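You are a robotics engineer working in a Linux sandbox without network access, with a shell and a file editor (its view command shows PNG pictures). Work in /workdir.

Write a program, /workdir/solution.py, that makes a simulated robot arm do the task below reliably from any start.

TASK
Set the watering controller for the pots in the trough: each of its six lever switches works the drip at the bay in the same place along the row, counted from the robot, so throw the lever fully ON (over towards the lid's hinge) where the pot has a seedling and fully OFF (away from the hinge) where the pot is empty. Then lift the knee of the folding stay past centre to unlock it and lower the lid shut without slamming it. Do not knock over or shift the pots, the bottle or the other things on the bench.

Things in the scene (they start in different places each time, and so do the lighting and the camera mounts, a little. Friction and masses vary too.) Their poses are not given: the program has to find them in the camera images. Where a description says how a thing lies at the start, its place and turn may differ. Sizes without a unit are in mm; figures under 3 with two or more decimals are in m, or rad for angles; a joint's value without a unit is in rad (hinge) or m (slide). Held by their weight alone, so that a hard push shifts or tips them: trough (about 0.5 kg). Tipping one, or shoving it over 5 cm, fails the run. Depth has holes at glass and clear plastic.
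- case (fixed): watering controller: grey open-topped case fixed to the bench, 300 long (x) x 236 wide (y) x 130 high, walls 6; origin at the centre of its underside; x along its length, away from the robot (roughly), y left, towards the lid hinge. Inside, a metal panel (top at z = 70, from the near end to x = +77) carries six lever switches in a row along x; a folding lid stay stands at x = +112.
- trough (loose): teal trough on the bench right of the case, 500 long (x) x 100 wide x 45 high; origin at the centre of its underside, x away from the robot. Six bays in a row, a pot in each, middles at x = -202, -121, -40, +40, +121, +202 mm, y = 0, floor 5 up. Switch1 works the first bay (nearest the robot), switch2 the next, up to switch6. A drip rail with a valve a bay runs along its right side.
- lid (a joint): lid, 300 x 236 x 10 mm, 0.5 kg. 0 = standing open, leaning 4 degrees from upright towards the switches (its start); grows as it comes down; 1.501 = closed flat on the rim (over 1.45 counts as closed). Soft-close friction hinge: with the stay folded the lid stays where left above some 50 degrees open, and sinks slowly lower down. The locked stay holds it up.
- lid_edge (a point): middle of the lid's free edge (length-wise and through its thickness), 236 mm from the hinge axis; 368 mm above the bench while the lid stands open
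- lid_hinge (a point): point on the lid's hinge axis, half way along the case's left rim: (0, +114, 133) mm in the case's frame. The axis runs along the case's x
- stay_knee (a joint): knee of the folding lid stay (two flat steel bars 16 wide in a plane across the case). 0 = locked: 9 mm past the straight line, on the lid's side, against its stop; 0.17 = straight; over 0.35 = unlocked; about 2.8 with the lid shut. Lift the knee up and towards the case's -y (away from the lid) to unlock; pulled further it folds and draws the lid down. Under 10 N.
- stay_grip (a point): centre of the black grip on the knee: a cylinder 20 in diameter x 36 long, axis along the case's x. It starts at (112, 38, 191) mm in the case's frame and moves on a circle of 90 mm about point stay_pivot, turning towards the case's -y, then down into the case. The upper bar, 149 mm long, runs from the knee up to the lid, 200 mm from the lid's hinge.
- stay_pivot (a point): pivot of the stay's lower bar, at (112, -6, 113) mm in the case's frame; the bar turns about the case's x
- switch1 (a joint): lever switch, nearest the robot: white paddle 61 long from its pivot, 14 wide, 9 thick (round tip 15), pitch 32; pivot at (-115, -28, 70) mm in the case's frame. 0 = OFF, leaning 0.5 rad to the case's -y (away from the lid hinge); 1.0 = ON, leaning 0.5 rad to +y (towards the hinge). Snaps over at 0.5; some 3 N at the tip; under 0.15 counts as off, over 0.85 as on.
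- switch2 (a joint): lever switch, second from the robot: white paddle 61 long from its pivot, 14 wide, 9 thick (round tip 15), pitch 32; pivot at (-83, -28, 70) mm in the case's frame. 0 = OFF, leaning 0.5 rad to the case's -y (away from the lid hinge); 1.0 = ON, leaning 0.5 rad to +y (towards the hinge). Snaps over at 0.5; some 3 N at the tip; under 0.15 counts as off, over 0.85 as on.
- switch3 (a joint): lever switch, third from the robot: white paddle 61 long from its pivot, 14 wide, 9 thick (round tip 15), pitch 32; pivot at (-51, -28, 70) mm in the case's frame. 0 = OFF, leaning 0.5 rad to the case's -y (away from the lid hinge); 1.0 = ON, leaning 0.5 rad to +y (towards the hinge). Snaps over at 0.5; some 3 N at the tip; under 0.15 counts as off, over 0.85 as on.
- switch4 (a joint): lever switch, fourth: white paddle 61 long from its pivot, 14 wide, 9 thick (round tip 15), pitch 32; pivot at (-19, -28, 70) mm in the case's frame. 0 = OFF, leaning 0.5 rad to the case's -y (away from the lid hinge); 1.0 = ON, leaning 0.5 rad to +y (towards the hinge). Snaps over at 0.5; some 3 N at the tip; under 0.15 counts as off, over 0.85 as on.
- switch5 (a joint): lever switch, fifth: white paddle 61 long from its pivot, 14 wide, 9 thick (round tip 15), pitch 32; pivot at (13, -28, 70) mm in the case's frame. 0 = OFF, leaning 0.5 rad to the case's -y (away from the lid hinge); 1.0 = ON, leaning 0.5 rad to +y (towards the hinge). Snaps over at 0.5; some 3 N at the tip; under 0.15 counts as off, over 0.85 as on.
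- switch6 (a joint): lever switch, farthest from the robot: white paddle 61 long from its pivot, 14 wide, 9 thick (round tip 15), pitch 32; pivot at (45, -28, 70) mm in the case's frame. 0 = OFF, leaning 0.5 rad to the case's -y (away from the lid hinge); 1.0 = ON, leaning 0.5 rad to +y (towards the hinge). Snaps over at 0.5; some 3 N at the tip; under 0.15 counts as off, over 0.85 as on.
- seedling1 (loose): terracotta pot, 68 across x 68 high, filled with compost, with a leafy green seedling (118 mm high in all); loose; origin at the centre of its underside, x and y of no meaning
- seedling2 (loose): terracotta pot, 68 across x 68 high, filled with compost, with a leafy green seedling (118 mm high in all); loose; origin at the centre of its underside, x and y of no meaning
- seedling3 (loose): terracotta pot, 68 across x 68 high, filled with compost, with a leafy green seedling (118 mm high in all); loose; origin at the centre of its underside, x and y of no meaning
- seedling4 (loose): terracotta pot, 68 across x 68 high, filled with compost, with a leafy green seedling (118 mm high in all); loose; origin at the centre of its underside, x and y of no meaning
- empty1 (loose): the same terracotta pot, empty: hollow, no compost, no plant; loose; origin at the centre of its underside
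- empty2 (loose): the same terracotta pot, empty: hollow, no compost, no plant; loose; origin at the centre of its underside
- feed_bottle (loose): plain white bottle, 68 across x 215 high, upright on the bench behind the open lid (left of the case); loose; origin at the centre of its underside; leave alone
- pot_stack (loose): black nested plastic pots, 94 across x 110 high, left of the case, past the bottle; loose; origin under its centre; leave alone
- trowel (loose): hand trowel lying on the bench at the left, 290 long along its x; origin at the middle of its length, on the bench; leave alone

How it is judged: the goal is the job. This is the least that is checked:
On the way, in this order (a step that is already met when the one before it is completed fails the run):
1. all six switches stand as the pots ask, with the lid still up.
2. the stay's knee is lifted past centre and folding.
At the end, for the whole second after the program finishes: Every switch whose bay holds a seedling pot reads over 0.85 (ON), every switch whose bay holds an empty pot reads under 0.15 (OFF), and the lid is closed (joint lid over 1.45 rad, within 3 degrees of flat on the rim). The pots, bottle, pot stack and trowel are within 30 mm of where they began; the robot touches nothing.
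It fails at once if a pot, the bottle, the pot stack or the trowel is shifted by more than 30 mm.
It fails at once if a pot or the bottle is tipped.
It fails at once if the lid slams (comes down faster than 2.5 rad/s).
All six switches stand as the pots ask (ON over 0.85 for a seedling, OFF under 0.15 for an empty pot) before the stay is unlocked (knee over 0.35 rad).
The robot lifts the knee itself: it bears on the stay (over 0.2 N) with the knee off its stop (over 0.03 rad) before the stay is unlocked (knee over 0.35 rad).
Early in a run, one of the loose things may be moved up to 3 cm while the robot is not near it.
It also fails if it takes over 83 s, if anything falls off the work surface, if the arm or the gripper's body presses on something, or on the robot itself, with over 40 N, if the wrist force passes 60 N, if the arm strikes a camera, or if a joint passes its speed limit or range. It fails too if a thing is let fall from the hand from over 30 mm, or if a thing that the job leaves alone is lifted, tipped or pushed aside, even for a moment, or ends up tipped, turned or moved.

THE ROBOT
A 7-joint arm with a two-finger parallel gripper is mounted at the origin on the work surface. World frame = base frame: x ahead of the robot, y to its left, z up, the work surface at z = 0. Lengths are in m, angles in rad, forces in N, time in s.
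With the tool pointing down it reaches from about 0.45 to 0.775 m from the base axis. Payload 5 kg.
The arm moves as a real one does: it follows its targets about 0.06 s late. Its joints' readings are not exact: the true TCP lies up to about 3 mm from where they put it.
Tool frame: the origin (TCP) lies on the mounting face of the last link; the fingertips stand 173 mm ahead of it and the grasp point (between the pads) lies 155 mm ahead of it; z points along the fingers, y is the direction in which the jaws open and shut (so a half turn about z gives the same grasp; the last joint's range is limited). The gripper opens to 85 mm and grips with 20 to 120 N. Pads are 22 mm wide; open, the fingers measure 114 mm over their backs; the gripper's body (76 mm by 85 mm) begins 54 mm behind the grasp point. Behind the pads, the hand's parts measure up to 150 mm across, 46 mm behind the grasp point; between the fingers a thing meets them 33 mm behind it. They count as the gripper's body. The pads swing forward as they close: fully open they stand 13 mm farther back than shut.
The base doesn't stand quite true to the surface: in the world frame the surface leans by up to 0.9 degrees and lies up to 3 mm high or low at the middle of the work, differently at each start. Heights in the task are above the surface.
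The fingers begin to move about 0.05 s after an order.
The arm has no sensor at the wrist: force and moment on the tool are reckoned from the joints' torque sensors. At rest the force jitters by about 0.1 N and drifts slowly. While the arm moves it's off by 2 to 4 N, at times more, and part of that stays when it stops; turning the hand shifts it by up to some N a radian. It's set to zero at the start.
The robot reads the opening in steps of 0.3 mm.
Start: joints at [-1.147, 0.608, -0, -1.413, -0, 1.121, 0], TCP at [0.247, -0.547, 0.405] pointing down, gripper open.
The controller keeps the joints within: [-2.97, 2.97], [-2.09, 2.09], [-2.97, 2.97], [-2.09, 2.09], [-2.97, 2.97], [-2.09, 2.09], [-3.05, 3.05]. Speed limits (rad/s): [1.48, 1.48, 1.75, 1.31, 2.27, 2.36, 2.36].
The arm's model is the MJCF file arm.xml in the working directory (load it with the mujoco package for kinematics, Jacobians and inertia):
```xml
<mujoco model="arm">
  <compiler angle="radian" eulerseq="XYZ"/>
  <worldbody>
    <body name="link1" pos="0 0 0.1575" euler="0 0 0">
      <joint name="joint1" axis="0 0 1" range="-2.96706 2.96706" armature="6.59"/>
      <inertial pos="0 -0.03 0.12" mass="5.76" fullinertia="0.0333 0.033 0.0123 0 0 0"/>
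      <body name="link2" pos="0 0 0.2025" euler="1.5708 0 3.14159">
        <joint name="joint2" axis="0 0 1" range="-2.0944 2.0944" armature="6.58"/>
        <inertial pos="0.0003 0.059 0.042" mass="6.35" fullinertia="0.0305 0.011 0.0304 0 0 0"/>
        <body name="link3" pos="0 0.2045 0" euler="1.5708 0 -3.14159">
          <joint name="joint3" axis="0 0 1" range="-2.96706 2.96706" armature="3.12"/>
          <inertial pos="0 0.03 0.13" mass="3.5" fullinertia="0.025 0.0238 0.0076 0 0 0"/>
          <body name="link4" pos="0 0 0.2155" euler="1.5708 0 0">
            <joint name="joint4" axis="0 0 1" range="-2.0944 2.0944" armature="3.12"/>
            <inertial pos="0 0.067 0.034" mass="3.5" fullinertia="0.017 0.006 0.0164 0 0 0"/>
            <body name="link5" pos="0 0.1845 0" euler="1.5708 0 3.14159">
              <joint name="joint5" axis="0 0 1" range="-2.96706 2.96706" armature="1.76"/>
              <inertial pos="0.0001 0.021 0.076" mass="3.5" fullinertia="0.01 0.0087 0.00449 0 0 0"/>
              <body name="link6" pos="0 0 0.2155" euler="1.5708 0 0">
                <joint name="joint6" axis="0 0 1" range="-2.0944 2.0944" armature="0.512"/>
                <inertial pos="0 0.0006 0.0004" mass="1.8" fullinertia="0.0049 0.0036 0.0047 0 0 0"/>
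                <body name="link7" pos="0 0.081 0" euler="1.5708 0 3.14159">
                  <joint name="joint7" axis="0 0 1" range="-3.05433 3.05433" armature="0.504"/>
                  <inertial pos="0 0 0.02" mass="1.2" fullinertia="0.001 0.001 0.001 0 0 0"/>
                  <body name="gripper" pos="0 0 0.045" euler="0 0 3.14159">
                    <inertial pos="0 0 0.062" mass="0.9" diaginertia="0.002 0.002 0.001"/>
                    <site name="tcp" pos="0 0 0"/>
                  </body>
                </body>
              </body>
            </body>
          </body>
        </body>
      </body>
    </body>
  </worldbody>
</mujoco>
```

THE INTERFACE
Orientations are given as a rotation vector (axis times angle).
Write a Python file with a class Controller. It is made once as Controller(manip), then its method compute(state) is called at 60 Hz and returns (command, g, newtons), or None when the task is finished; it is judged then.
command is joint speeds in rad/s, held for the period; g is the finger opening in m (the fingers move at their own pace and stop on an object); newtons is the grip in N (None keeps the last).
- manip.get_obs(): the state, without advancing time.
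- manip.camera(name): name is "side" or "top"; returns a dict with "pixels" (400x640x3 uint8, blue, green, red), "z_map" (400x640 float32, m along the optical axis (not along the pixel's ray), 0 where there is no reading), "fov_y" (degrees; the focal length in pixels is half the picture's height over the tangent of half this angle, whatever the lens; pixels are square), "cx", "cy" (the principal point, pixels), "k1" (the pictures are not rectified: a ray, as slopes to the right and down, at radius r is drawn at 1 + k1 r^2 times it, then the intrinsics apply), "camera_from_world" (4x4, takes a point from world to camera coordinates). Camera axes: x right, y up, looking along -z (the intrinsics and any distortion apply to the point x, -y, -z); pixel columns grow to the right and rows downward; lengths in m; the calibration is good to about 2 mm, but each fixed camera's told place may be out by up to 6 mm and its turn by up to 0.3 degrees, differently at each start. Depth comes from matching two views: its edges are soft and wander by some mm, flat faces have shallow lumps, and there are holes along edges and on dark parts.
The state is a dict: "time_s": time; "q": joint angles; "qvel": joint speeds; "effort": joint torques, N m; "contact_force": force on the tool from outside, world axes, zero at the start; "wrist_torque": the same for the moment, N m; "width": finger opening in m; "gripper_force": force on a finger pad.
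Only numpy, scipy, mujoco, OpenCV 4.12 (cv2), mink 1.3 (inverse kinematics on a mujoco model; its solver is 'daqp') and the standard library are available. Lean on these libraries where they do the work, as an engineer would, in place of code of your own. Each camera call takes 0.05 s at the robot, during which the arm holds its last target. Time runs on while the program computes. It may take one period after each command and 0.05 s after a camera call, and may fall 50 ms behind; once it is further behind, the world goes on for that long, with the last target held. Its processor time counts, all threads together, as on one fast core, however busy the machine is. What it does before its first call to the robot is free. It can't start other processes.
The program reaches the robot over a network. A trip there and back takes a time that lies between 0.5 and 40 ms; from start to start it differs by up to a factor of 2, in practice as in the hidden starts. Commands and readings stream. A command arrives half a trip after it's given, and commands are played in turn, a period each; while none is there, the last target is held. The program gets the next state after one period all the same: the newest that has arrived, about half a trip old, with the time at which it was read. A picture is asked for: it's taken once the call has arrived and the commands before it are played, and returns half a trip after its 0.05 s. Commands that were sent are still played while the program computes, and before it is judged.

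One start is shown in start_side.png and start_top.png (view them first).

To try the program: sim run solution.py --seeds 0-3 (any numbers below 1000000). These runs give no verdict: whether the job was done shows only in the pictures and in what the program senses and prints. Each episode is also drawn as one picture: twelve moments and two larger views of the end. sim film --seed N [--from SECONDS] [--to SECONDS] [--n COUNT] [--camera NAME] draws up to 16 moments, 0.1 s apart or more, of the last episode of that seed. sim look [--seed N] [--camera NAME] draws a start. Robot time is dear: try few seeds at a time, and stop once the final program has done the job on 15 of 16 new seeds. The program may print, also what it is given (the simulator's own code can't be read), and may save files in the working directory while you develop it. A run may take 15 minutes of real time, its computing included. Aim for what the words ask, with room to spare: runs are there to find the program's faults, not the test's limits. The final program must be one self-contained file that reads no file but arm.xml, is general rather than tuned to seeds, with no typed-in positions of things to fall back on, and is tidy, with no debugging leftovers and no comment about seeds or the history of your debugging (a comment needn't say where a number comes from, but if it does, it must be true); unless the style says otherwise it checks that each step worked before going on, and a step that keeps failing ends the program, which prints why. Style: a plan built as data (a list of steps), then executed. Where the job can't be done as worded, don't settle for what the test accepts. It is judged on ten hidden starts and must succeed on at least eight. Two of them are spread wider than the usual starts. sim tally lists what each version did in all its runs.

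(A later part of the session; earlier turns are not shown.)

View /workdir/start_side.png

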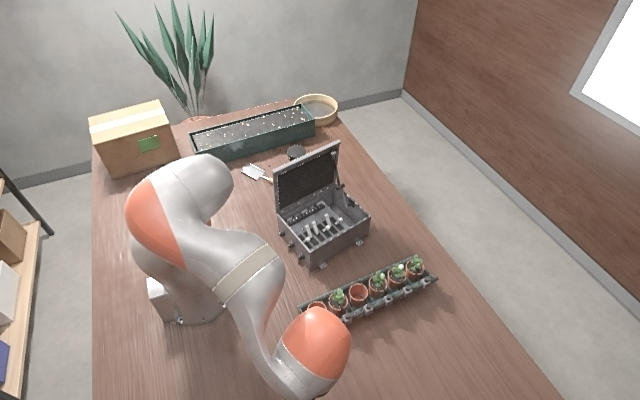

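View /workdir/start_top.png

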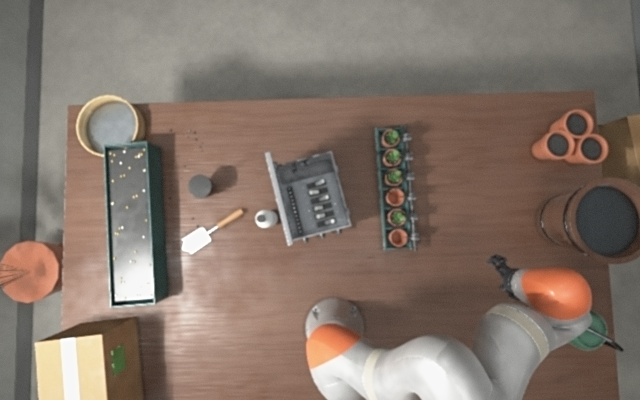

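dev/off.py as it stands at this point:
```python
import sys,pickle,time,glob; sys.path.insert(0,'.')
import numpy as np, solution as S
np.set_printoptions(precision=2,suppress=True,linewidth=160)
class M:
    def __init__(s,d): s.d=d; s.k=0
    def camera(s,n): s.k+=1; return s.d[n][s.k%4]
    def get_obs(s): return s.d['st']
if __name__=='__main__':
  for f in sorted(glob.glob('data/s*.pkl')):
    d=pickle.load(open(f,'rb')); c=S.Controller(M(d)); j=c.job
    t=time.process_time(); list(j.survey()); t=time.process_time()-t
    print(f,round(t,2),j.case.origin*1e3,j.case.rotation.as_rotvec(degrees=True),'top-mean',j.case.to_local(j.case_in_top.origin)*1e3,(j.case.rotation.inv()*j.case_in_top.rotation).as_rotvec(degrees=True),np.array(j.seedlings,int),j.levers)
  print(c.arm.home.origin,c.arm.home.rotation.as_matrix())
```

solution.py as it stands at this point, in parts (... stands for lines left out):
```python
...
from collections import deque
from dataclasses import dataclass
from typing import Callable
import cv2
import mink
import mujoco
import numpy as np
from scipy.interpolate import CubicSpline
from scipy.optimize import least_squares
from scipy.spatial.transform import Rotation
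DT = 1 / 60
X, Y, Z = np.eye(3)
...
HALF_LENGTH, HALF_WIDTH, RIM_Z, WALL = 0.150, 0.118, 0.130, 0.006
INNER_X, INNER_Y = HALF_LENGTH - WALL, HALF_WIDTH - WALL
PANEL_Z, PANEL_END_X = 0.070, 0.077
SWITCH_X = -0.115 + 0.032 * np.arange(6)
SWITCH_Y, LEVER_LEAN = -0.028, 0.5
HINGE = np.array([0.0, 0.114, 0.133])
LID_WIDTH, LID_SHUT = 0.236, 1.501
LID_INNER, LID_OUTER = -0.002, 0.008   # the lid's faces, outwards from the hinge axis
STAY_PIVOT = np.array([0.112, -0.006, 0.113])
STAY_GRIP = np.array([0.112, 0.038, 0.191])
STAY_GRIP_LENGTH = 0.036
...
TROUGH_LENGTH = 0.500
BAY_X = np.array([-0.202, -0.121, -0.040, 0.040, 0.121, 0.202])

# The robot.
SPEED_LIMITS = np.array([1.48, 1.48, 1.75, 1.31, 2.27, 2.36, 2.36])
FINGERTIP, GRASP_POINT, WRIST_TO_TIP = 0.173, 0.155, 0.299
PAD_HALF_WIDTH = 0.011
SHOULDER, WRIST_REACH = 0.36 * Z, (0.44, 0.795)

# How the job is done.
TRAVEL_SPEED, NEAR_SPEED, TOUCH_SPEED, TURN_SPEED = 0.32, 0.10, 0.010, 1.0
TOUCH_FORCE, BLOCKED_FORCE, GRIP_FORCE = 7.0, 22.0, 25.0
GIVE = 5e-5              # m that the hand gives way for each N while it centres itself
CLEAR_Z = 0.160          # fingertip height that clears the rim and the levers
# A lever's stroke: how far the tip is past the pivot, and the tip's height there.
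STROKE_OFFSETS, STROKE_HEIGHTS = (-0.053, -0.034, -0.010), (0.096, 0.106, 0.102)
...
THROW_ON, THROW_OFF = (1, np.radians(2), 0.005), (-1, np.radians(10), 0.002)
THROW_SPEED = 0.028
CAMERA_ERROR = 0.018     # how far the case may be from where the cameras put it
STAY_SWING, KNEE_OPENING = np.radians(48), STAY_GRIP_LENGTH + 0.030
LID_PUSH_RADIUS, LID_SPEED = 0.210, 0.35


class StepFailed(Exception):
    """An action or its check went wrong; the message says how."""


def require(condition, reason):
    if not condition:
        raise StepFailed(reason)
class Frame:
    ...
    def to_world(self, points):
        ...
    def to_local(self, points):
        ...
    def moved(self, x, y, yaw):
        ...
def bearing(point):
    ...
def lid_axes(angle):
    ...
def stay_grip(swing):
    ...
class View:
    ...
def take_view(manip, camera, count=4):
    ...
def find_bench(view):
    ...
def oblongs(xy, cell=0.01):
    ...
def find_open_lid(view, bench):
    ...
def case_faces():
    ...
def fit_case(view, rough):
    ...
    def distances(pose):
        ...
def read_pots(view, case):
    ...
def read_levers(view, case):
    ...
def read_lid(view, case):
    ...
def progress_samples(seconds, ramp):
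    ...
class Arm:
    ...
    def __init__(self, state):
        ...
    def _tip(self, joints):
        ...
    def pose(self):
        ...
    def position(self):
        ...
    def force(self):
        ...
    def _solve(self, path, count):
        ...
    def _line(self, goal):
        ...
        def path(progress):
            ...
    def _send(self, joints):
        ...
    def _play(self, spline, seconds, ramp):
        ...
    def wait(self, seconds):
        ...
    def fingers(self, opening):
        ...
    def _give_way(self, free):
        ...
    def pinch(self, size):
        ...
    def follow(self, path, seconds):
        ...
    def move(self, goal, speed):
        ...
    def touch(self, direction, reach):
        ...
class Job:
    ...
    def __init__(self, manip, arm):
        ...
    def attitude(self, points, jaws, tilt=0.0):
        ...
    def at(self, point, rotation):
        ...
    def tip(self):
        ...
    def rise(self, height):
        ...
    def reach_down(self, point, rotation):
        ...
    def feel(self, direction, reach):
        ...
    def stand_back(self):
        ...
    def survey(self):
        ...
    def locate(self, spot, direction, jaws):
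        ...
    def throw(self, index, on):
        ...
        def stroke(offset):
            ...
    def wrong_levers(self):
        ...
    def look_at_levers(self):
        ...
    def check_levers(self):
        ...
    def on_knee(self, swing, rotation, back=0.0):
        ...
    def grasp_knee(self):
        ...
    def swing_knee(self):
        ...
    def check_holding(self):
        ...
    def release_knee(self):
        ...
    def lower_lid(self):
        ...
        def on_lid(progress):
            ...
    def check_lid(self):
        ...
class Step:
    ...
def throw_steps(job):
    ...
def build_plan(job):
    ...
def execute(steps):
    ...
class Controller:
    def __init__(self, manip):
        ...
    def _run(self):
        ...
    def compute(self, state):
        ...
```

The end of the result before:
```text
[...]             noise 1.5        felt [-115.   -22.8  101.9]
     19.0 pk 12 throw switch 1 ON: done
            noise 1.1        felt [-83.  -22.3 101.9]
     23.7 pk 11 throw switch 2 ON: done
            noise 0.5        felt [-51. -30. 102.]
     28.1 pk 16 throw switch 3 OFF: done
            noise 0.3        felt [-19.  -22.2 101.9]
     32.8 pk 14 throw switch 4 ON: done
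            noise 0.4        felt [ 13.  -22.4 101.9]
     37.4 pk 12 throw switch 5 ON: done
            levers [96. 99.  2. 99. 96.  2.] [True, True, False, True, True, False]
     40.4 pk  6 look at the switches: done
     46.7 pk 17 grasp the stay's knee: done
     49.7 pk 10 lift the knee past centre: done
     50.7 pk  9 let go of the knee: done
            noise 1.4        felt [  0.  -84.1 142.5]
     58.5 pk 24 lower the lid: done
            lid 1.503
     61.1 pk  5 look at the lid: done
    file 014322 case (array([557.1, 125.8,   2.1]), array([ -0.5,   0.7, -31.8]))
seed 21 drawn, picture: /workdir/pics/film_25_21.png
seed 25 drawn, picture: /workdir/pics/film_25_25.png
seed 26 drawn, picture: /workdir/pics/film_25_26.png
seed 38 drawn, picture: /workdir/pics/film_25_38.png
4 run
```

```bash
cd /workdir; python - <<'E'
s=open('solution.py').read()
a=s.index('# How the job is done.'); b=s.index('class StepFailed')
s=s[:a]+'''# Speeds (m/s, rad/s) and forces (N).
TRAVEL_SPEED, NEAR_SPEED, THROW_SPEED, TOUCH_SPEED = 0.32, 0.10, 0.028, 0.010
TURN_SPEED, LID_SPEED = 1.0, 0.35
TOUCH_FORCE, BLOCKED_FORCE, GRIP_FORCE = 7.0, 22.0, 25.0

# How the job is done.
GIVE = 5e-5              # m that the hand gives way for each N while it centres itself
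CLEAR_Z = 0.160          # fingertip height that clears the rim and the levers
CAMERA_ERROR = 0.018     # how far the case may be from where the cameras put it
STAY_SWING, KNEE_OPENING = np.radians(48), STAY_GRIP_LENGTH + 0.030
LID_PUSH_RADIUS = 0.210
# A lever's stroke: how far the tip is past the pivot, and the tip's height there.
STROKE_OFFSETS, STROKE_HEIGHTS = (-0.053, -0.034, -0.010), (0.096, 0.106, 0.102)
# Direction along y, the hand's tilt, and how far the tip is past the pivot at the lever's stop.
THROW_ON, THROW_OFF = (1, np.radians(2), 0.005), (-1, np.radians(10), 0.002)


'''+s[b:]
open('solution.py','w').write(s)
E
sed -n '18,62p;225,620p' solution.py; awk 'length>104' solution.py; python dev/off.py | cut -c1-40
```

```bash
cd /workdir; sim run solution.py --seeds 1000-1007 > dev/final1; grep -v ': done' dev/final1; grep -c 'look at the lid: done' dev/final1
```

```text

DT = 1 / 60
X, Y, Z = np.eye(3)

# The case and its parts.
HALF_LENGTH, HALF_WIDTH, RIM_Z, WALL = 0.150, 0.118, 0.130, 0.006
INNER_X, INNER_Y = HALF_LENGTH - WALL, HALF_WIDTH - WALL
PANEL_Z, PANEL_END_X = 0.070, 0.077
SWITCH_X = -0.115 + 0.032 * np.arange(6)
SWITCH_Y, LEVER_LEAN = -0.028, 0.5
HINGE = np.array([0.0, 0.114, 0.133])
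LID_WIDTH, LID_SHUT = 0.236, 1.501
LID_INNER, LID_OUTER = -0.002, 0.008   # the lid's faces, outwards from the hinge axis
STAY_PIVOT = np.array([0.112, -0.006, 0.113])
STAY_GRIP = np.array([0.112, 0.038, 0.191])
STAY_GRIP_LENGTH = 0.036

# The trough.
TROUGH_LENGTH = 0.500
BAY_X = np.array([-0.202, -0.121, -0.040, 0.040, 0.121, 0.202])

# The robot.
SPEED_LIMITS = np.array([1.48, 1.48, 1.75, 1.31, 2.27, 2.36, 2.36])
FINGERTIP, GRASP_POINT, WRIST_TO_TIP = 0.173, 0.155, 0.299
PAD_HALF_WIDTH = 0.011
SHOULDER, WRIST_REACH = 0.36 * Z, (0.44, 0.795)

# Speeds (m/s, rad/s) and forces (N).
TRAVEL_SPEED, NEAR_SPEED, THROW_SPEED, TOUCH_SPEED = 0.32, 0.10, 0.028, 0.010
TURN_SPEED, LID_SPEED = 1.0, 0.35
TOUCH_FORCE, BLOCKED_FORCE, GRIP_FORCE = 7.0, 22.0, 25.0

# How the job is done.
GIVE = 5e-5              # m that the hand gives way for each N while it centres itself
CLEAR_Z = 0.160          # fingertip height that clears the rim and the levers
CAMERA_ERROR = 0.018     # how far the case may be from where the cameras put it
STAY_SWING, KNEE_OPENING = np.radians(48), STAY_GRIP_LENGTH + 0.030
LID_PUSH_RADIUS = 0.210
# A lever's stroke: how far the tip is past the pivot, and the tip's height there.
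STROKE_OFFSETS, STROKE_HEIGHTS = (-0.053, -0.034, -0.010), (0.096, 0.106, 0.102)
# Direction along y, the hand's tilt, and how far the tip is past the pivot at the lever's stop.
THROW_ON, THROW_OFF = (1, np.radians(2), 0.005), (-1, np.radians(10), 0.002)


class StepFailed(Exception):
    hue, saturation, _ = view.hsv[standing].T
    leaf = (hue > 30) & (hue < 70) & (saturation > 50)
    clay = ((hue < 18) | (hue > 172)) & (saturation > 70)
    potted = (clay | leaf) & (height > 0.045)
    troughs = [(potted & members, centre, yaw)
               for centre, yaw, length, width, members in oblongs(xy)
               if abs(length - TROUGH_LENGTH) < 0.08 and width < 0.23]
    require(troughs, "no trough in sight")
    pots, centre, yaw = max(troughs, key=lambda trough: trough[0].sum())
    along = (xy - centre) @ [np.cos(yaw), np.sin(yaw)]
    across = (xy - centre) @ [-np.sin(yaw), np.cos(yaw)]
    require(pots.sum() > 100, "no pots in the trough")
    middle = np.mean(np.percentile(across[pots], [3, 97]))
    seedlings = []
    for number, x in enumerate(BAY_X, 1):
        radius = np.hypot(along - x, across - middle)
        require((pots & (radius < 0.042)).sum() > 10, f"no pot in sight in bay {number}")
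        green = (leaf & (radius < 0.035)).sum()
        tall = ((height > 0.080) & (radius < 0.025)).sum()
        seedlings.append(bool(green + tall > 45))
    return seedlings


def read_levers(view, case):
    """Each switch's joint value (0 is OFF, 1 is ON), or nan where the lever is not seen."""
    points = case.to_local(view.points)
    values = []
    for x in SWITCH_X:
        dx, dy, dz = (points - [x, SWITCH_Y, PANEL_Z]).T
        lever = (abs(dx) < 0.012) & (abs(dy) < 0.045) & (dz > 0.030) & (dz < 0.072)
        lean = np.median(np.arctan2(dy[lever], dz[lever])) if lever.sum() >= 4 else np.nan
        values.append(LEVER_LEAN + lean)
    return np.array(values)


def read_lid(view, case):
    """The lid's joint value, from the slope of its outer face; the lid must be well down."""
    dx, dy, dz = (case.to_local(view.points) - HINGE).T
    face = (abs(dx) < 0.12) & (dy < -0.03) & (dy > -0.20) & (dz > -0.015)
    require(face.sum() > 500, "the lid is not seen over the case")
    return LID_SHUT + np.arctan(np.polyfit(dy[face], dz[face], 1)[0])


# -------------------------------------------------------------------------------------- motion

def progress_samples(seconds, ramp):
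    """Progress from 0 to 1 at each period; speeding up and slowing down each take a share `ramp`."""
    ticks = int(np.ceil(seconds / DT))
    phase = (np.arange(ticks) + 0.5) / ticks
    pace = np.sin(np.pi / 2 * np.minimum(np.minimum(phase, 1 - phase) / ramp, 1))
    return np.concatenate([[0.0], np.cumsum(pace) / pace.sum()])


class Arm:
    """Moves the shut fingertips' point in the world. Motions are generators of joint speeds."""

    def __init__(self, state):
        spec = mujoco.MjSpec.from_file("arm.xml")
        spec.body("gripper").add_site(name="tip", pos=[0, 0, FINGERTIP])
        model = spec.compile()
        self.state = state
        self.target = np.array(state["q"])
        self.opening = state["width"]
        self.model = mink.Configuration(model)
        self.tip_task = mink.FrameTask("tip", "site", position_cost=1.0, orientation_cost=0.3)
        self.elbow_task = mink.PostureTask(model, cost=[0, 0, 0.01, 0, 0, 0, 0])
        self.elbow_task.set_target(np.zeros(model.nq))
        self.limits = [mink.ConfigurationLimit(model, min_distance_from_limits=0.04)]
        self.home = self.pose()

    def _tip(self, joints):
        self.model.update(joints)
        pose = self.model.get_transform_frame_to_world("tip", "site")
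        return Frame(pose.translation().copy(), Rotation.from_matrix(pose.rotation().as_matrix()))

    def pose(self):
        """Where the tip has been ordered to be."""
        return self._tip(self.target)

    def position(self):
        """Where the joints' readings put the tip."""
        return self._tip(np.array(self.state["q"])).origin

    def force(self):
        return np.array(self.state["contact_force"])

    def _solve(self, path, count):
        """Joint angles as a spline over the progress, 0 to 1, of path(progress) -> Frame."""
        knots, joints = np.linspace(0, 1, count), [self.target]
        self.model.update(self.target)
        for progress in knots[1:]:
            goal = path(progress)
            self.tip_task.set_target(mink.SE3.from_rotation_and_translation(
                mink.SO3.from_matrix(goal.rotation.as_matrix()), goal.origin))
            for _ in range(3):
                change = mink.solve_ik(self.model, [self.tip_task, self.elbow_task], 1.0, "daqp",
                                       damping=1e-6, limits=self.limits)
                self.model.integrate_inplace(change, 1.0)
            error = self.tip_task.compute_error(self.model)
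            require(np.linalg.norm(error[:3]) < 0.002 and np.linalg.norm(error[3:]) < 0.05,
                    "the path leaves the arm's reach")
            joints.append(self.model.q)
        return CubicSpline(knots, joints)

    def _line(self, goal):
        """The way to a pose: (joint spline, length, angle turned).

        A short way is straight. A long one curves about the base, which a chord would come too near.
        """
        start = self.pose()
        turn = (goal.rotation * start.rotation.inv()).as_rotvec()
        length, angle = np.linalg.norm(goal.origin - start.origin), np.linalg.norm(turn)
        sweep = (bearing(goal.origin) - bearing(start.origin)) * Z * (length > 0.35)
        shift = Rotation.from_rotvec(-sweep).apply(goal.origin) - start.origin

        def path(progress):
            return Frame(Rotation.from_rotvec(progress * sweep).apply(start.origin + progress * shift),
                         Rotation.from_rotvec(progress * turn) * start.rotation)

        return self._solve(path, 3 + int(max(length / 0.04, angle / 0.2))), length, angle

    def _send(self, joints):
        speeds = (joints - self.target) / DT
        self.target = joints
        return speeds

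    def _play(self, spline, seconds, ramp):
        """Run along a spline, slower if the joints need it; back off from anything in the way."""
        course = spline(progress_samples(seconds, ramp))
        load = np.max(abs(np.diff(course, axis=0)) / DT / (0.75 * SPEED_LIMITS))
        if load > 1:
            course = spline(progress_samples(seconds * load, ramp))
        limit = max(BLOCKED_FORCE, np.linalg.norm(self.force()) + TOUCH_FORCE)
        for tick in range(1, len(course)):
            if np.linalg.norm(self.force()) > limit:
                for joints in course[max(tick - 25, 0):tick][::-1]:
                    yield self._send(joints)
                raise StepFailed("the hand met something in its way")
            yield self._send(course[tick])

    def wait(self, seconds):
        for _ in range(round(seconds / DT)):
            yield np.zeros(7)

    def fingers(self, opening):
        """Order an opening and wait until the fingers stand still."""
        self.opening = opening
        widths = deque(maxlen=15)
        for _ in range(round(2.0 / DT)):
            widths.append(self.state["width"])
            if len(widths) == widths.maxlen and np.ptp(widths) < 0.0005:
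                break
            yield np.zeros(7)

    def _give_way(self, free):
        """Edge along the force on the hand until little of it is left."""
        for _ in range(4):
            load, pose = self.force() - free, self.pose()
            if np.linalg.norm(load) < TOUCH_FORCE:
                return
            yield from self.move(Frame(pose.origin + GIVE * load, pose.rotation), NEAR_SPEED)
            yield from self.wait(0.12)

    def pinch(self, size):
        """Close gently on a fixed thing, giving way so that the hand centres itself on it."""
        yield from self.wait(0.15)
        free = self.force()
        for opening in np.linspace(size + 0.012, size - 0.006, 50):
            self.opening = opening
            yield np.zeros(7)
            yield from self._give_way(free)
        yield from self.fingers(0.0)
        yield from self._give_way(free)

    def follow(self, path, seconds):
        """Track path(progress) -> Frame at an even pace."""
        yield from self._play(self._solve(path, 15), seconds, ramp=0.15)

    def move(self, goal, speed):
        """Go to a pose at the given mean speed."""
        spline, length, angle = self._line(goal)
        seconds = max(length / speed, angle / TURN_SPEED, 2 * np.sqrt(length), 0.1)
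        yield from self._play(spline, seconds, ramp=0.5)

    def touch(self, direction, reach):
        """Creep along a direction until something resists; ease off and return where it was.

        The force reading wanders while the arm moves, so a touch has to last at a standstill.
        """
        yield from self.wait(0.1)
        start, free = self.pose(), self.force()
        spline, _, _ = self._line(Frame(start.origin + reach * direction, start.rotation))
        for progress in np.linspace(0, 1, round(reach / TOUCH_SPEED / DT)):
            if (free - self.force()) @ direction > TOUCH_FORCE:
                contact = self.position()
                yield from self.wait(0.12)
                if (free - self.force()) @ direction > TOUCH_FORCE + 2:
                    eased = Frame(self.pose().origin - 0.005 * direction, start.rotation)
                    yield from self.move(eased, NEAR_SPEED)
                    return contact
            yield self._send(spline(progress))
        raise StepFailed("nothing was felt where a surface should be")


# -------------------------------------------------------------------------------------- skills

class Job:
    """The actions and checks that steps are made of, and what they have found out."""

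    def __init__(self, manip, arm):
        self.manip, self.arm = manip, arm
        self.case = None          # the case as the arm finds it
        self.case_in_top = None   # the case as the top camera places it
        self.seedlings = None
        self.levers = None
        self.felt_home = np.zeros(len(SWITCH_X), bool)

    def attitude(self, points, jaws, tilt=0.0):
        """World rotation of the hand: pointing down, with the jaws along the case's "x" or "y".

        It is tilted away from the lid by `tilt`, and departs from that by the least that keeps
        the wrist within reach while the tip visits the points.
        """
        turned_right = self.case.rotation.as_rotvec()[2] < bearing(self.case.origin) - 0.35
        quarter = np.pi / 2 if turned_right else -np.pi / 2   # keeps the last joint in its range
        spin = Rotation.from_euler("xz", [np.pi, quarter if jaws == "x" else 0.0])
        departures = np.radians(np.mgrid[-4:5:2, -24:25:2].reshape(2, -1).T)
        options = self.case.rotation * Rotation.from_euler("xy", departures + [tilt, 0]) * spin
        tips = self.case.to_world(np.atleast_2d(points))[:, None]
        reach = np.linalg.norm(tips - WRIST_TO_TIP * options.apply(Z) - SHOULDER, axis=2)
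        excess = abs(reach - np.clip(reach, *WRIST_REACH)).max(axis=0)
        return options[int(np.argmin(30 * excess + np.linalg.norm(departures, axis=1)))]

    def at(self, point, rotation):
        return Frame(self.case.to_world(point), rotation)

    def tip(self):
        return self.case.to_local(self.arm.pose().origin)

    def rise(self, height):
        pose = self.arm.pose()
        gap = height - self.tip()[2]
        if gap > 0.002:
            goal = Frame(pose.origin + gap * self.case.rotation.apply(Z), pose.rotation)
            yield from self.arm.move(goal, TRAVEL_SPEED)

    def reach_down(self, point, rotation):
        """Bring the shut fingers over the rim and the levers, then down to a point."""
        self.arm.opening = 0.0
        yield from self.rise(CLEAR_Z)
        yield from self.arm.move(self.at([*point[:2], CLEAR_Z], rotation), TRAVEL_SPEED)
        yield from self.arm.move(self.at(point, rotation), NEAR_SPEED)

    def feel(self, direction, reach):
        contact = yield from self.arm.touch(self.case.rotation.apply(direction), reach)
        return self.case.to_local(contact)

    def stand_back(self):
        """Return to the start pose, which leaves the cameras a clear view."""
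        yield from self.rise(CLEAR_Z + 0.02)
        yield from self.arm.move(self.arm.home, TRAVEL_SPEED)
        yield from self.arm.wait(0.1)

    def survey(self):
        """Find the case in both cameras, and read the pots and the levers."""
        yield from self.arm.wait(0.1)
        top, side = take_view(self.manip, "top"), take_view(self.manip, "side")
        self.case_in_top = fit_case(top, find_open_lid(top, find_bench(top)))
        side_bench = find_bench(side)
        x, y, _ = side_bench.to_local(self.case_in_top.origin)
        yaw = (side_bench.rotation.inv() * self.case_in_top.rotation).as_rotvec()[2]
        fits = [self.case_in_top]
        try:
            fits.append(fit_case(side, side_bench.moved(x, y, yaw)))
        except StepFailed as failure:
            print(f"Going by the top camera alone; from the side, {failure}")
        self.case = Frame(np.mean([fit.origin for fit in fits], axis=0),
                          Rotation.concatenate([fit.rotation for fit in fits]).mean())
        self.seedlings = read_pots(top, self.case_in_top)
        self.levers = read_levers(top, self.case_in_top)

    def locate(self, spot, direction, jaws):
        """Touch the case where the tip should stop at `spot`, and shift the case to match."""
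        spot = np.array(spot)
        yield from self.reach_down(spot - CAMERA_ERROR * direction, self.attitude(spot, jaws))
        contact = yield from self.feel(direction, 2 * CAMERA_ERROR)
        error = (contact - spot) @ direction
        require(abs(error) < CAMERA_ERROR - 0.002, f"the case was felt {error * 1000:.0f} mm off")
        self.case = Frame(self.case.to_world(error * direction), self.case.rotation)

    def throw(self, index, on):
        """Push a lever over with the shut fingers until it is felt to stand on its stop.

        The fingers' flat backs do the pushing, and they rise with the lever's tip at first, so
        that it cannot wedge under them.
        """
        sign, tilt, at_stop = THROW_ON if on else THROW_OFF

        def stroke(offset):
            height = np.interp(offset, STROKE_OFFSETS, STROKE_HEIGHTS)
            return np.array([SWITCH_X[index], SWITCH_Y + sign * offset, height])

        first, last = STROKE_OFFSETS[0], at_stop - 0.006
        rotation = self.attitude([stroke(first), stroke(last)], "y", tilt)
        yield from self.reach_down(stroke(first), rotation)
        yield from self.arm.follow(lambda s: self.at(stroke(first + s * (last - first)), rotation),
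                                   (last - first) / THROW_SPEED)
        contact = yield from self.feel(sign * Y, 0.016)
        short = at_stop - sign * (contact[1] - SWITCH_Y)
        require(short < 0.005, f"the lever stopped {short * 1000:.0f} mm short")
        self.felt_home[index] = True

    def wrong_levers(self):
        """Indices of the levers that were last seen not to stand as their pots ask.

        The camera is coarse, so a lever already felt on its stop gets a wider allowance.
        """
        error = abs(self.levers - np.array(self.seedlings, float))
        right = error < np.where(self.felt_home, 0.25, 0.12)
        return [int(index) for index in np.flatnonzero(~right)]

    def look_at_levers(self):
        yield from self.stand_back()
        self.levers = read_levers(take_view(self.manip, "top"), self.case_in_top)

    def check_levers(self):
        wrong = [index + 1 for index in self.wrong_levers()]
        require(not wrong, f"switches {wrong} do not stand as their pots ask")

    def on_knee(self, swing, rotation, back=0.0):
        """World pose of the tip with the pads on the knee's grip, or `back` short of it."""
        ahead = (FINGERTIP - GRASP_POINT - back) * rotation.apply(Z)
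        return Frame(self.case.to_world(stay_grip(swing)) + ahead, rotation)

    def grasp_knee(self):
        """Come in square to the stay and pinch the knee's grip by its ends."""
        visited = [stay_grip(0.0), stay_grip(STAY_SWING) + [0.0, -0.02, 0.03]]
        rotation = self.attitude(visited, "x", np.radians(36))
        yield from self.arm.fingers(KNEE_OPENING)
        yield from self.arm.move(self.on_knee(0.0, rotation, back=0.07), TRAVEL_SPEED)
        yield from self.arm.move(self.on_knee(0.0, rotation), 0.06)
        yield from self.arm.pinch(STAY_GRIP_LENGTH)
        centring = self.arm.pose().origin - self.on_knee(0.0, rotation).origin
        self.case = Frame(self.case.origin + centring, self.case.rotation)

    def swing_knee(self):
        """Carry the held knee on round its pivot, from wherever it has got to."""
        pose = self.arm.pose()
        swings = np.linspace(0.0, STAY_SWING, 200)
        gaps = np.linalg.norm(self.on_knee(swings, pose.rotation).origin - pose.origin, axis=1)
        start = swings[np.argmin(gaps)]
        yield from self.arm.follow(
            lambda s: self.on_knee(start + s * (STAY_SWING - start), pose.rotation), 3.0)

    def check_holding(self):
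        require(abs(self.arm.state["width"] - STAY_GRIP_LENGTH) < 0.005,
                "the knee's grip is not between the fingers")

    def release_knee(self):
        yield from self.arm.fingers(KNEE_OPENING)
        require(self.arm.state["width"] > KNEE_OPENING - 0.005, "the fingers did not open")
        clear = self.on_knee(STAY_SWING, self.arm.pose().rotation, back=0.05)
        yield from self.arm.move(clear, NEAR_SPEED)

    def lower_lid(self):
        """Lead the lid over from behind, follow it as its hinge lets it sink, and press it home."""
        def on_lid(progress):
            along, out = lid_axes(first + progress * (last - first))
            return HINGE + LID_PUSH_RADIUS * along + LID_OUTER * out + PAD_HALF_WIDTH * Y

        first, last, over = 0.05, LID_SHUT - 0.06, 0.395
        front, behind = np.array([0.0, -0.04, over]), np.array([*on_lid(0)[:2], over])
        rotation = self.attitude([front, behind, on_lid(1)], "x")
        self.arm.opening = 0.0
        for point in (front, behind):
            yield from self.arm.move(self.at(point, rotation), TRAVEL_SPEED)
        yield from self.arm.move(self.at(on_lid(0), rotation), NEAR_SPEED)
        yield from self.arm.follow(lambda s: self.at(on_lid(s), rotation), (last - first) / LID_SPEED)
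        contact = yield from self.feel(-Z, 0.025)
        gap = contact[2] - HINGE[2] - LID_OUTER
        require(gap < 0.006, f"the lid stopped {gap * 1000:.0f} mm above the rim")

    def check_lid(self):
        angle = read_lid(take_view(self.manip, "top"), self.case_in_top)
        require(abs(angle - LID_SHUT) < 0.04, f"the lid stands at {angle:.2f} rad, not shut")


# ---------------------------------------------------------------------------------------- plan

@dataclass
class Step:
    """An action and its arguments. The action, or the check after it, raises StepFailed."""
    name: str
    action: Callable
    args: tuple = ()
    check: Callable = None
data/s0.pkl 1.27 [598.86  -8.75   1.94] 
data/s1.pkl 1.14 [574.53  50.82  -2.79] 
data/s2.pkl 1.17 [533.81  84.95  -1.18] 
data/s3.pkl 1.16 [567.   158.94  -2.52] 
data/s4.pkl 1.12 [564.92 -27.2   -3.26] 
data/s5.pkl 1.41 [575.48  44.15   0.87] 
data/s6.pkl 1.16 [561.77 177.83   0.14] 
data/s7.pkl 1.1 [574.73 143.62   2.94] [
[ 0.25 -0.55  0.23] [[ 0.41 -0.91 -0.  ]
 [-0.91 -0.41  0.  ]
 [-0.   -0.   -1.  ]]
```

```text
seed 1000: ran (49.03 s, 0.12 s of it while the program computed)
  peaks (forces smoothed over 0.04 s; joint_speed as a share of its limit): {'wrist_N': 22.42, 'joint_speed': 0.75}
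  printed:
seed 1001: ran (48.68 s, 0.07 s of it while the program computed)
  peaks (forces smoothed over 0.04 s; joint_speed as a share of its limit): {'wrist_N': 15.08, 'joint_speed': 0.75}
  printed:
seed 1002: ran (52.28 s, 0.14 s of it while the program computed)
  peaks (forces smoothed over 0.04 s; joint_speed as a share of its limit): {'wrist_N': 18.83, 'joint_speed': 0.74}
  printed:
seed 1003: ran (48.29 s, 0.2 s of it while the program computed)
  peaks (forces smoothed over 0.04 s; joint_speed as a share of its limit): {'wrist_N': 20.02, 'joint_speed': 0.75}
  printed:
seed 1004: ran (52.28 s, 0.09 s of it while the program computed)
  peaks (forces smoothed over 0.04 s; joint_speed as a share of its limit): {'wrist_N': 22.15, 'joint_speed': 0.75}
  printed:
seed 1005: ran (52.89 s, 0.19 s of it while the program computed)
  peaks (forces smoothed over 0.04 s; joint_speed as a share of its limit): {'wrist_N': 18.54, 'joint_speed': 0.76}
  printed:
seed 1006: ran (47.43 s, 0.12 s of it while the program computed)
  peaks (forces smoothed over 0.04 s; joint_speed as a share of its limit): {'wrist_N': 19.79, 'joint_speed': 0.74}
  printed:
seed 1007: ran (68.17 s, 0.15 s of it while the program computed)
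  peaks (forces smoothed over 0.04 s; joint_speed as a share of its limit): {'wrist_N': 19.56, 'joint_speed': 0.75}
  printed:
seed 1000 drawn, picture: /workdir/pics/film_33_1000.png
seed 1001 drawn, picture: /workdir/pics/film_33_1001.png
seed 1002 drawn, picture: /workdir/pics/film_33_1002.png
seed 1003 drawn, picture: /workdir/pics/film_33_1003.png
seed 1004 drawn, picture: /workdir/pics/film_33_1004.png
seed 1005 drawn, picture: /workdir/pics/film_33_1005.png
seed 1006 drawn, picture: /workdir/pics/film_33_1006.png
seed 1007 drawn, picture: /workdir/pics/film_33_1007.png
8 run
8
```

```bash
cd /workdir; sim run solution.py --seeds 1008-1015 > dev/final2; grep -v -e ': done' -e printed -e drawn dev/final2; grep -c 'look at the lid: done' dev/final2; cat dev/final1 dev/final2 | awk '/^seed.*ran/{printf "\n%s",$2} /throw/{printf " %s%s",$3,$4}'; echo
python - <<'E'
import cv2,glob,numpy as np
o=[]
for s in range(1000,1016):
    im=cv2.imread(glob.glob(f'/workdir/pics/film_*_{s}.png')[0]); c=im[760:1010,130:510].copy(); cv2.putText(c,str(s),(5,20),0,.6,(0,255,255),2); o.append(c)
cv2.imwrite('/workdir/dev/a.png',np.vstack([np.hstack(o[i:i+4]) for i in range(0,16,4)]))
E
```

View /workdir/dev/a.png

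```text
seed 1008: ran (58.0 s, 0.16 s of it while the program computed)
  peaks (forces smoothed over 0.04 s; joint_speed as a share of its limit): {'wrist_N': 20.37, 'joint_speed': 0.76}
seed 1009: ran (51.63 s, 0.4 s of it while the program computed)
  peaks (forces smoothed over 0.04 s; joint_speed as a share of its limit): {'wrist_N': 19.94, 'joint_speed': 0.75}
seed 1010: ran (53.77 s, 0.19 s of it while the program computed)
  peaks (forces smoothed over 0.04 s; joint_speed as a share of its limit): {'wrist_N': 17.75, 'joint_speed': 0.76}
seed 1011: ran (54.16 s, 0.16 s of it while the program computed)
  peaks (forces smoothed over 0.04 s; joint_speed as a share of its limit): {'wrist_N': 20.14, 'joint_speed': 0.75}
seed 1012: ran (53.93 s, 0.23 s of it while the program computed)
  peaks (forces smoothed over 0.04 s; joint_speed as a share of its limit): {'wrist_N': 19.4, 'joint_speed': 0.75}
seed 1013: ran (48.68 s, 0.38 s of it while the program computed)
  peaks (forces smoothed over 0.04 s; joint_speed as a share of its limit): {'wrist_N': 14.16, 'joint_speed': 0.76}
seed 1014: ran (57.46 s, 0.2 s of it while the program computed)
  peaks (forces smoothed over 0.04 s; joint_speed as a share of its limit): {'wrist_N': 15.34, 'joint_speed': 0.75}
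seed 1015: ran (53.88 s, 0.3 s of it while the program computed)
  peaks (forces smoothed over 0.04 s; joint_speed as a share of its limit): {'wrist_N': 19.71, 'joint_speed': 0.75}
8 run
8

1000: 1ON: 3ON:
1001: 1ON: 5ON:
1002: 3ON: 4ON: 6ON:
1003: 1ON: 4ON:
1004: 1ON: 2OFF: 6ON:
1005: 1ON: 2ON: 3ON:
1006: 1ON: 2ON:
1007: 1ON: 2OFF: 3OFF: 4ON: 5ON: 6ON:
1008: 1ON: 2OFF: 3ON: 6ON:
1009: 2ON: 5ON: 6ON:
1010: 1ON: 5ON: 6ON:
1011: 1ON: 2ON: 6ON:
1012: 1ON: 4ON: 6ON:
1013: 1ON: 4ON:
1014: 1ON: 2OFF: 4ON: 5ON:
1015: 1ON: 4ON: 5OFF:
```

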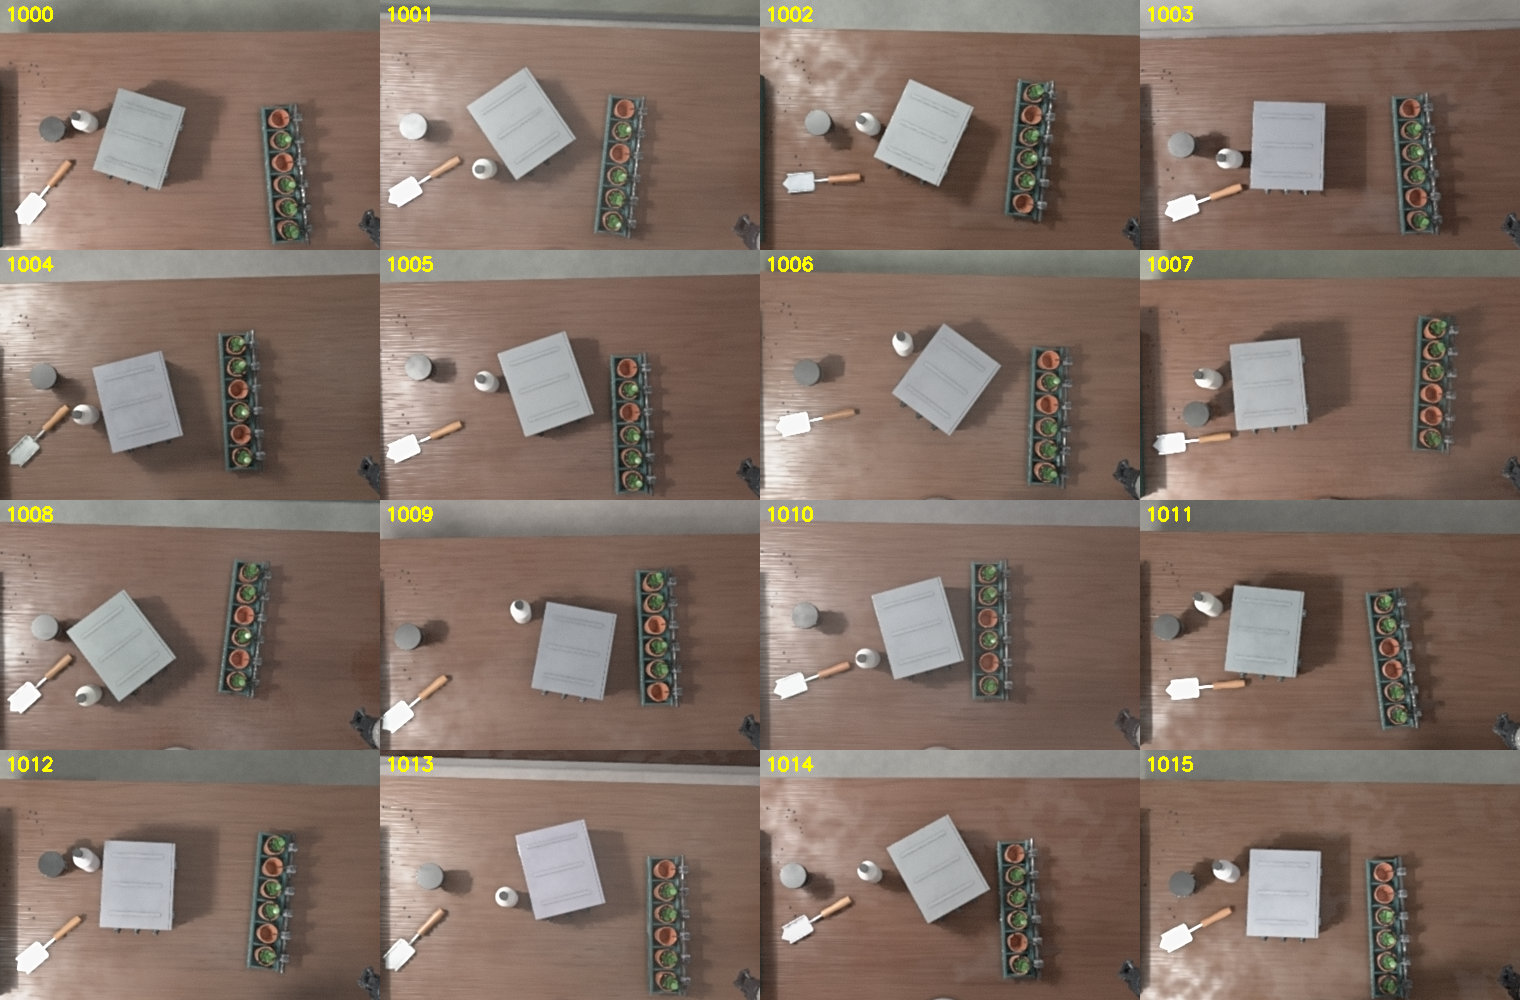

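```bash
cd /workdir; cat dev/final1 dev/final2 | awk '/^seed.*ran/{s=$2; sub(":","",s); t=$4; sub("\\(","",t); print s, t-21.6}' | while read s t; do f=$(sim film --seed $s --from $t --to $t --n 1 --camera top | grep -o '/\S*png'); cp $f dev/m$s.png; done
python - <<'E'
import cv2,numpy as np
o=[]
for s in range(1000,1016):
    im=cv2.imread(f'/workdir/dev/m{s}.png'); 
    m=im.sum(2)>0; h=m.any(1).sum(); w=m.any(0).sum()
    c=cv2.resize(im[int(.2*h):int(.73*h),int(.33*w):int(.8*w)],(470,400),interpolation=cv2.INTER_CUBIC); cv2.putText(c,str(s),(5,20),0,.6,(0,255,255),2); o.append(c)
print(im.shape,h,w)
cv2.imwrite('/workdir/dev/a.png',np.vstack([np.hstack(o[i:i+4]) for i in range(0,16,4)]))
E
sim tally | tail -15
```

View /workdir/dev/a.png

```text
(450, 1200, 3) 450 600
version 1, dev/cap.py: 2 runs, on seeds 0-1; peak wrist force 0 N, highest fall 0 mm, largest shift of a thing to be left alone 0 mm
version 2, dev/cap.py: 6 runs, on seeds 2-7; peak wrist force 0 N, highest fall 0 mm, largest shift of a thing to be left alone 0 mm
version 3, dev/dbg.py: 1 runs, on seeds 7; peak wrist force 61 N, highest fall 0 mm, largest shift of a thing to be left alone 0 mm
version 4, dev/dbg.py: 1 runs, on seeds 7; peak wrist force 2 N, highest fall 0 mm, largest shift of a thing to be left alone 0 mm
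version 5, dev/dbg.py: 1 runs, on seeds 7; peak wrist force 24 N, highest fall 0 mm, largest shift of a thing to be left alone 0 mm
version 6, dev/dbg.py: 1 runs, on seeds 7; peak wrist force 20 N, highest fall 0 mm, largest shift of a thing to be left alone 0 mm
version 7, dev/dbg.py: 1 runs, on seeds 7; peak wrist force 20 N, highest fall 0 mm, largest shift of a thing to be left alone 0 mm
version 8, dev/dbg.py: 4 runs, on seeds 0-3; peak wrist force 26 N, highest fall 0 mm, largest shift of a thing to be left alone 0 mm
version 9, dev/dbg.py: 4 runs, on seeds 25-26,31,37; peak wrist force 24 N, highest fall 0 mm, largest shift of a thing to be left alone 0 mm
version 10, dev/dbg.py: 4 runs, on seeds 21,25-26,38; peak wrist force 22 N, highest fall 0 mm, largest shift of a thing to be left alone 0 mm
version 11, solution.py as it stands: 16 runs, on seeds 1000-1015; peak wrist force 22 N, highest fall 0 mm, largest shift of a thing to be left alone 0 mm
```

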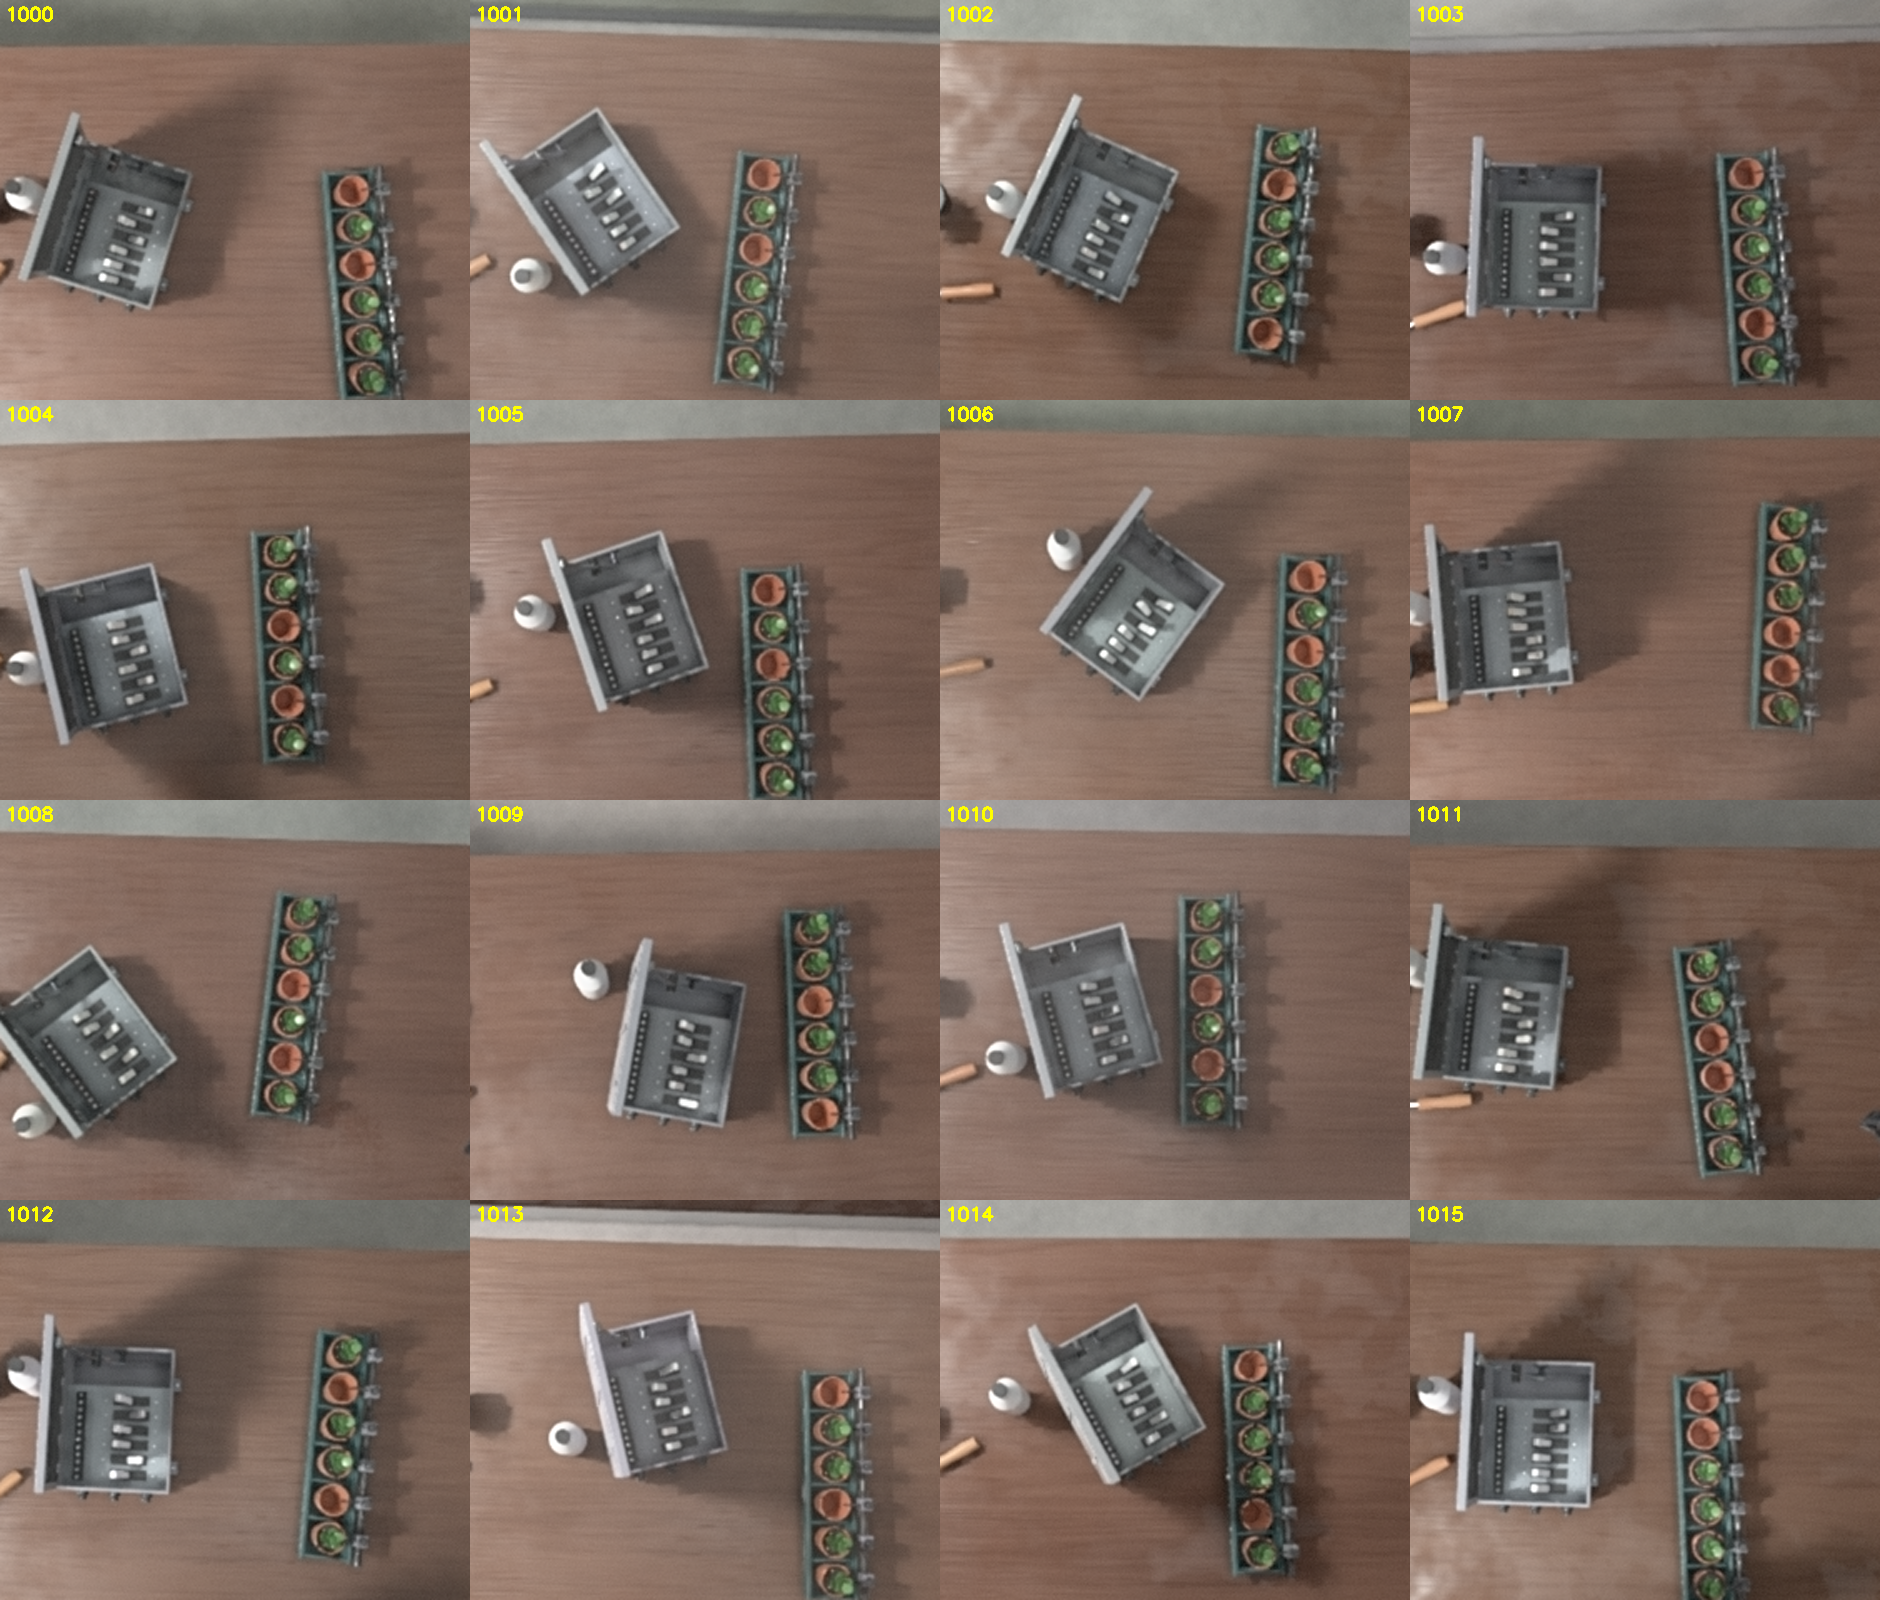

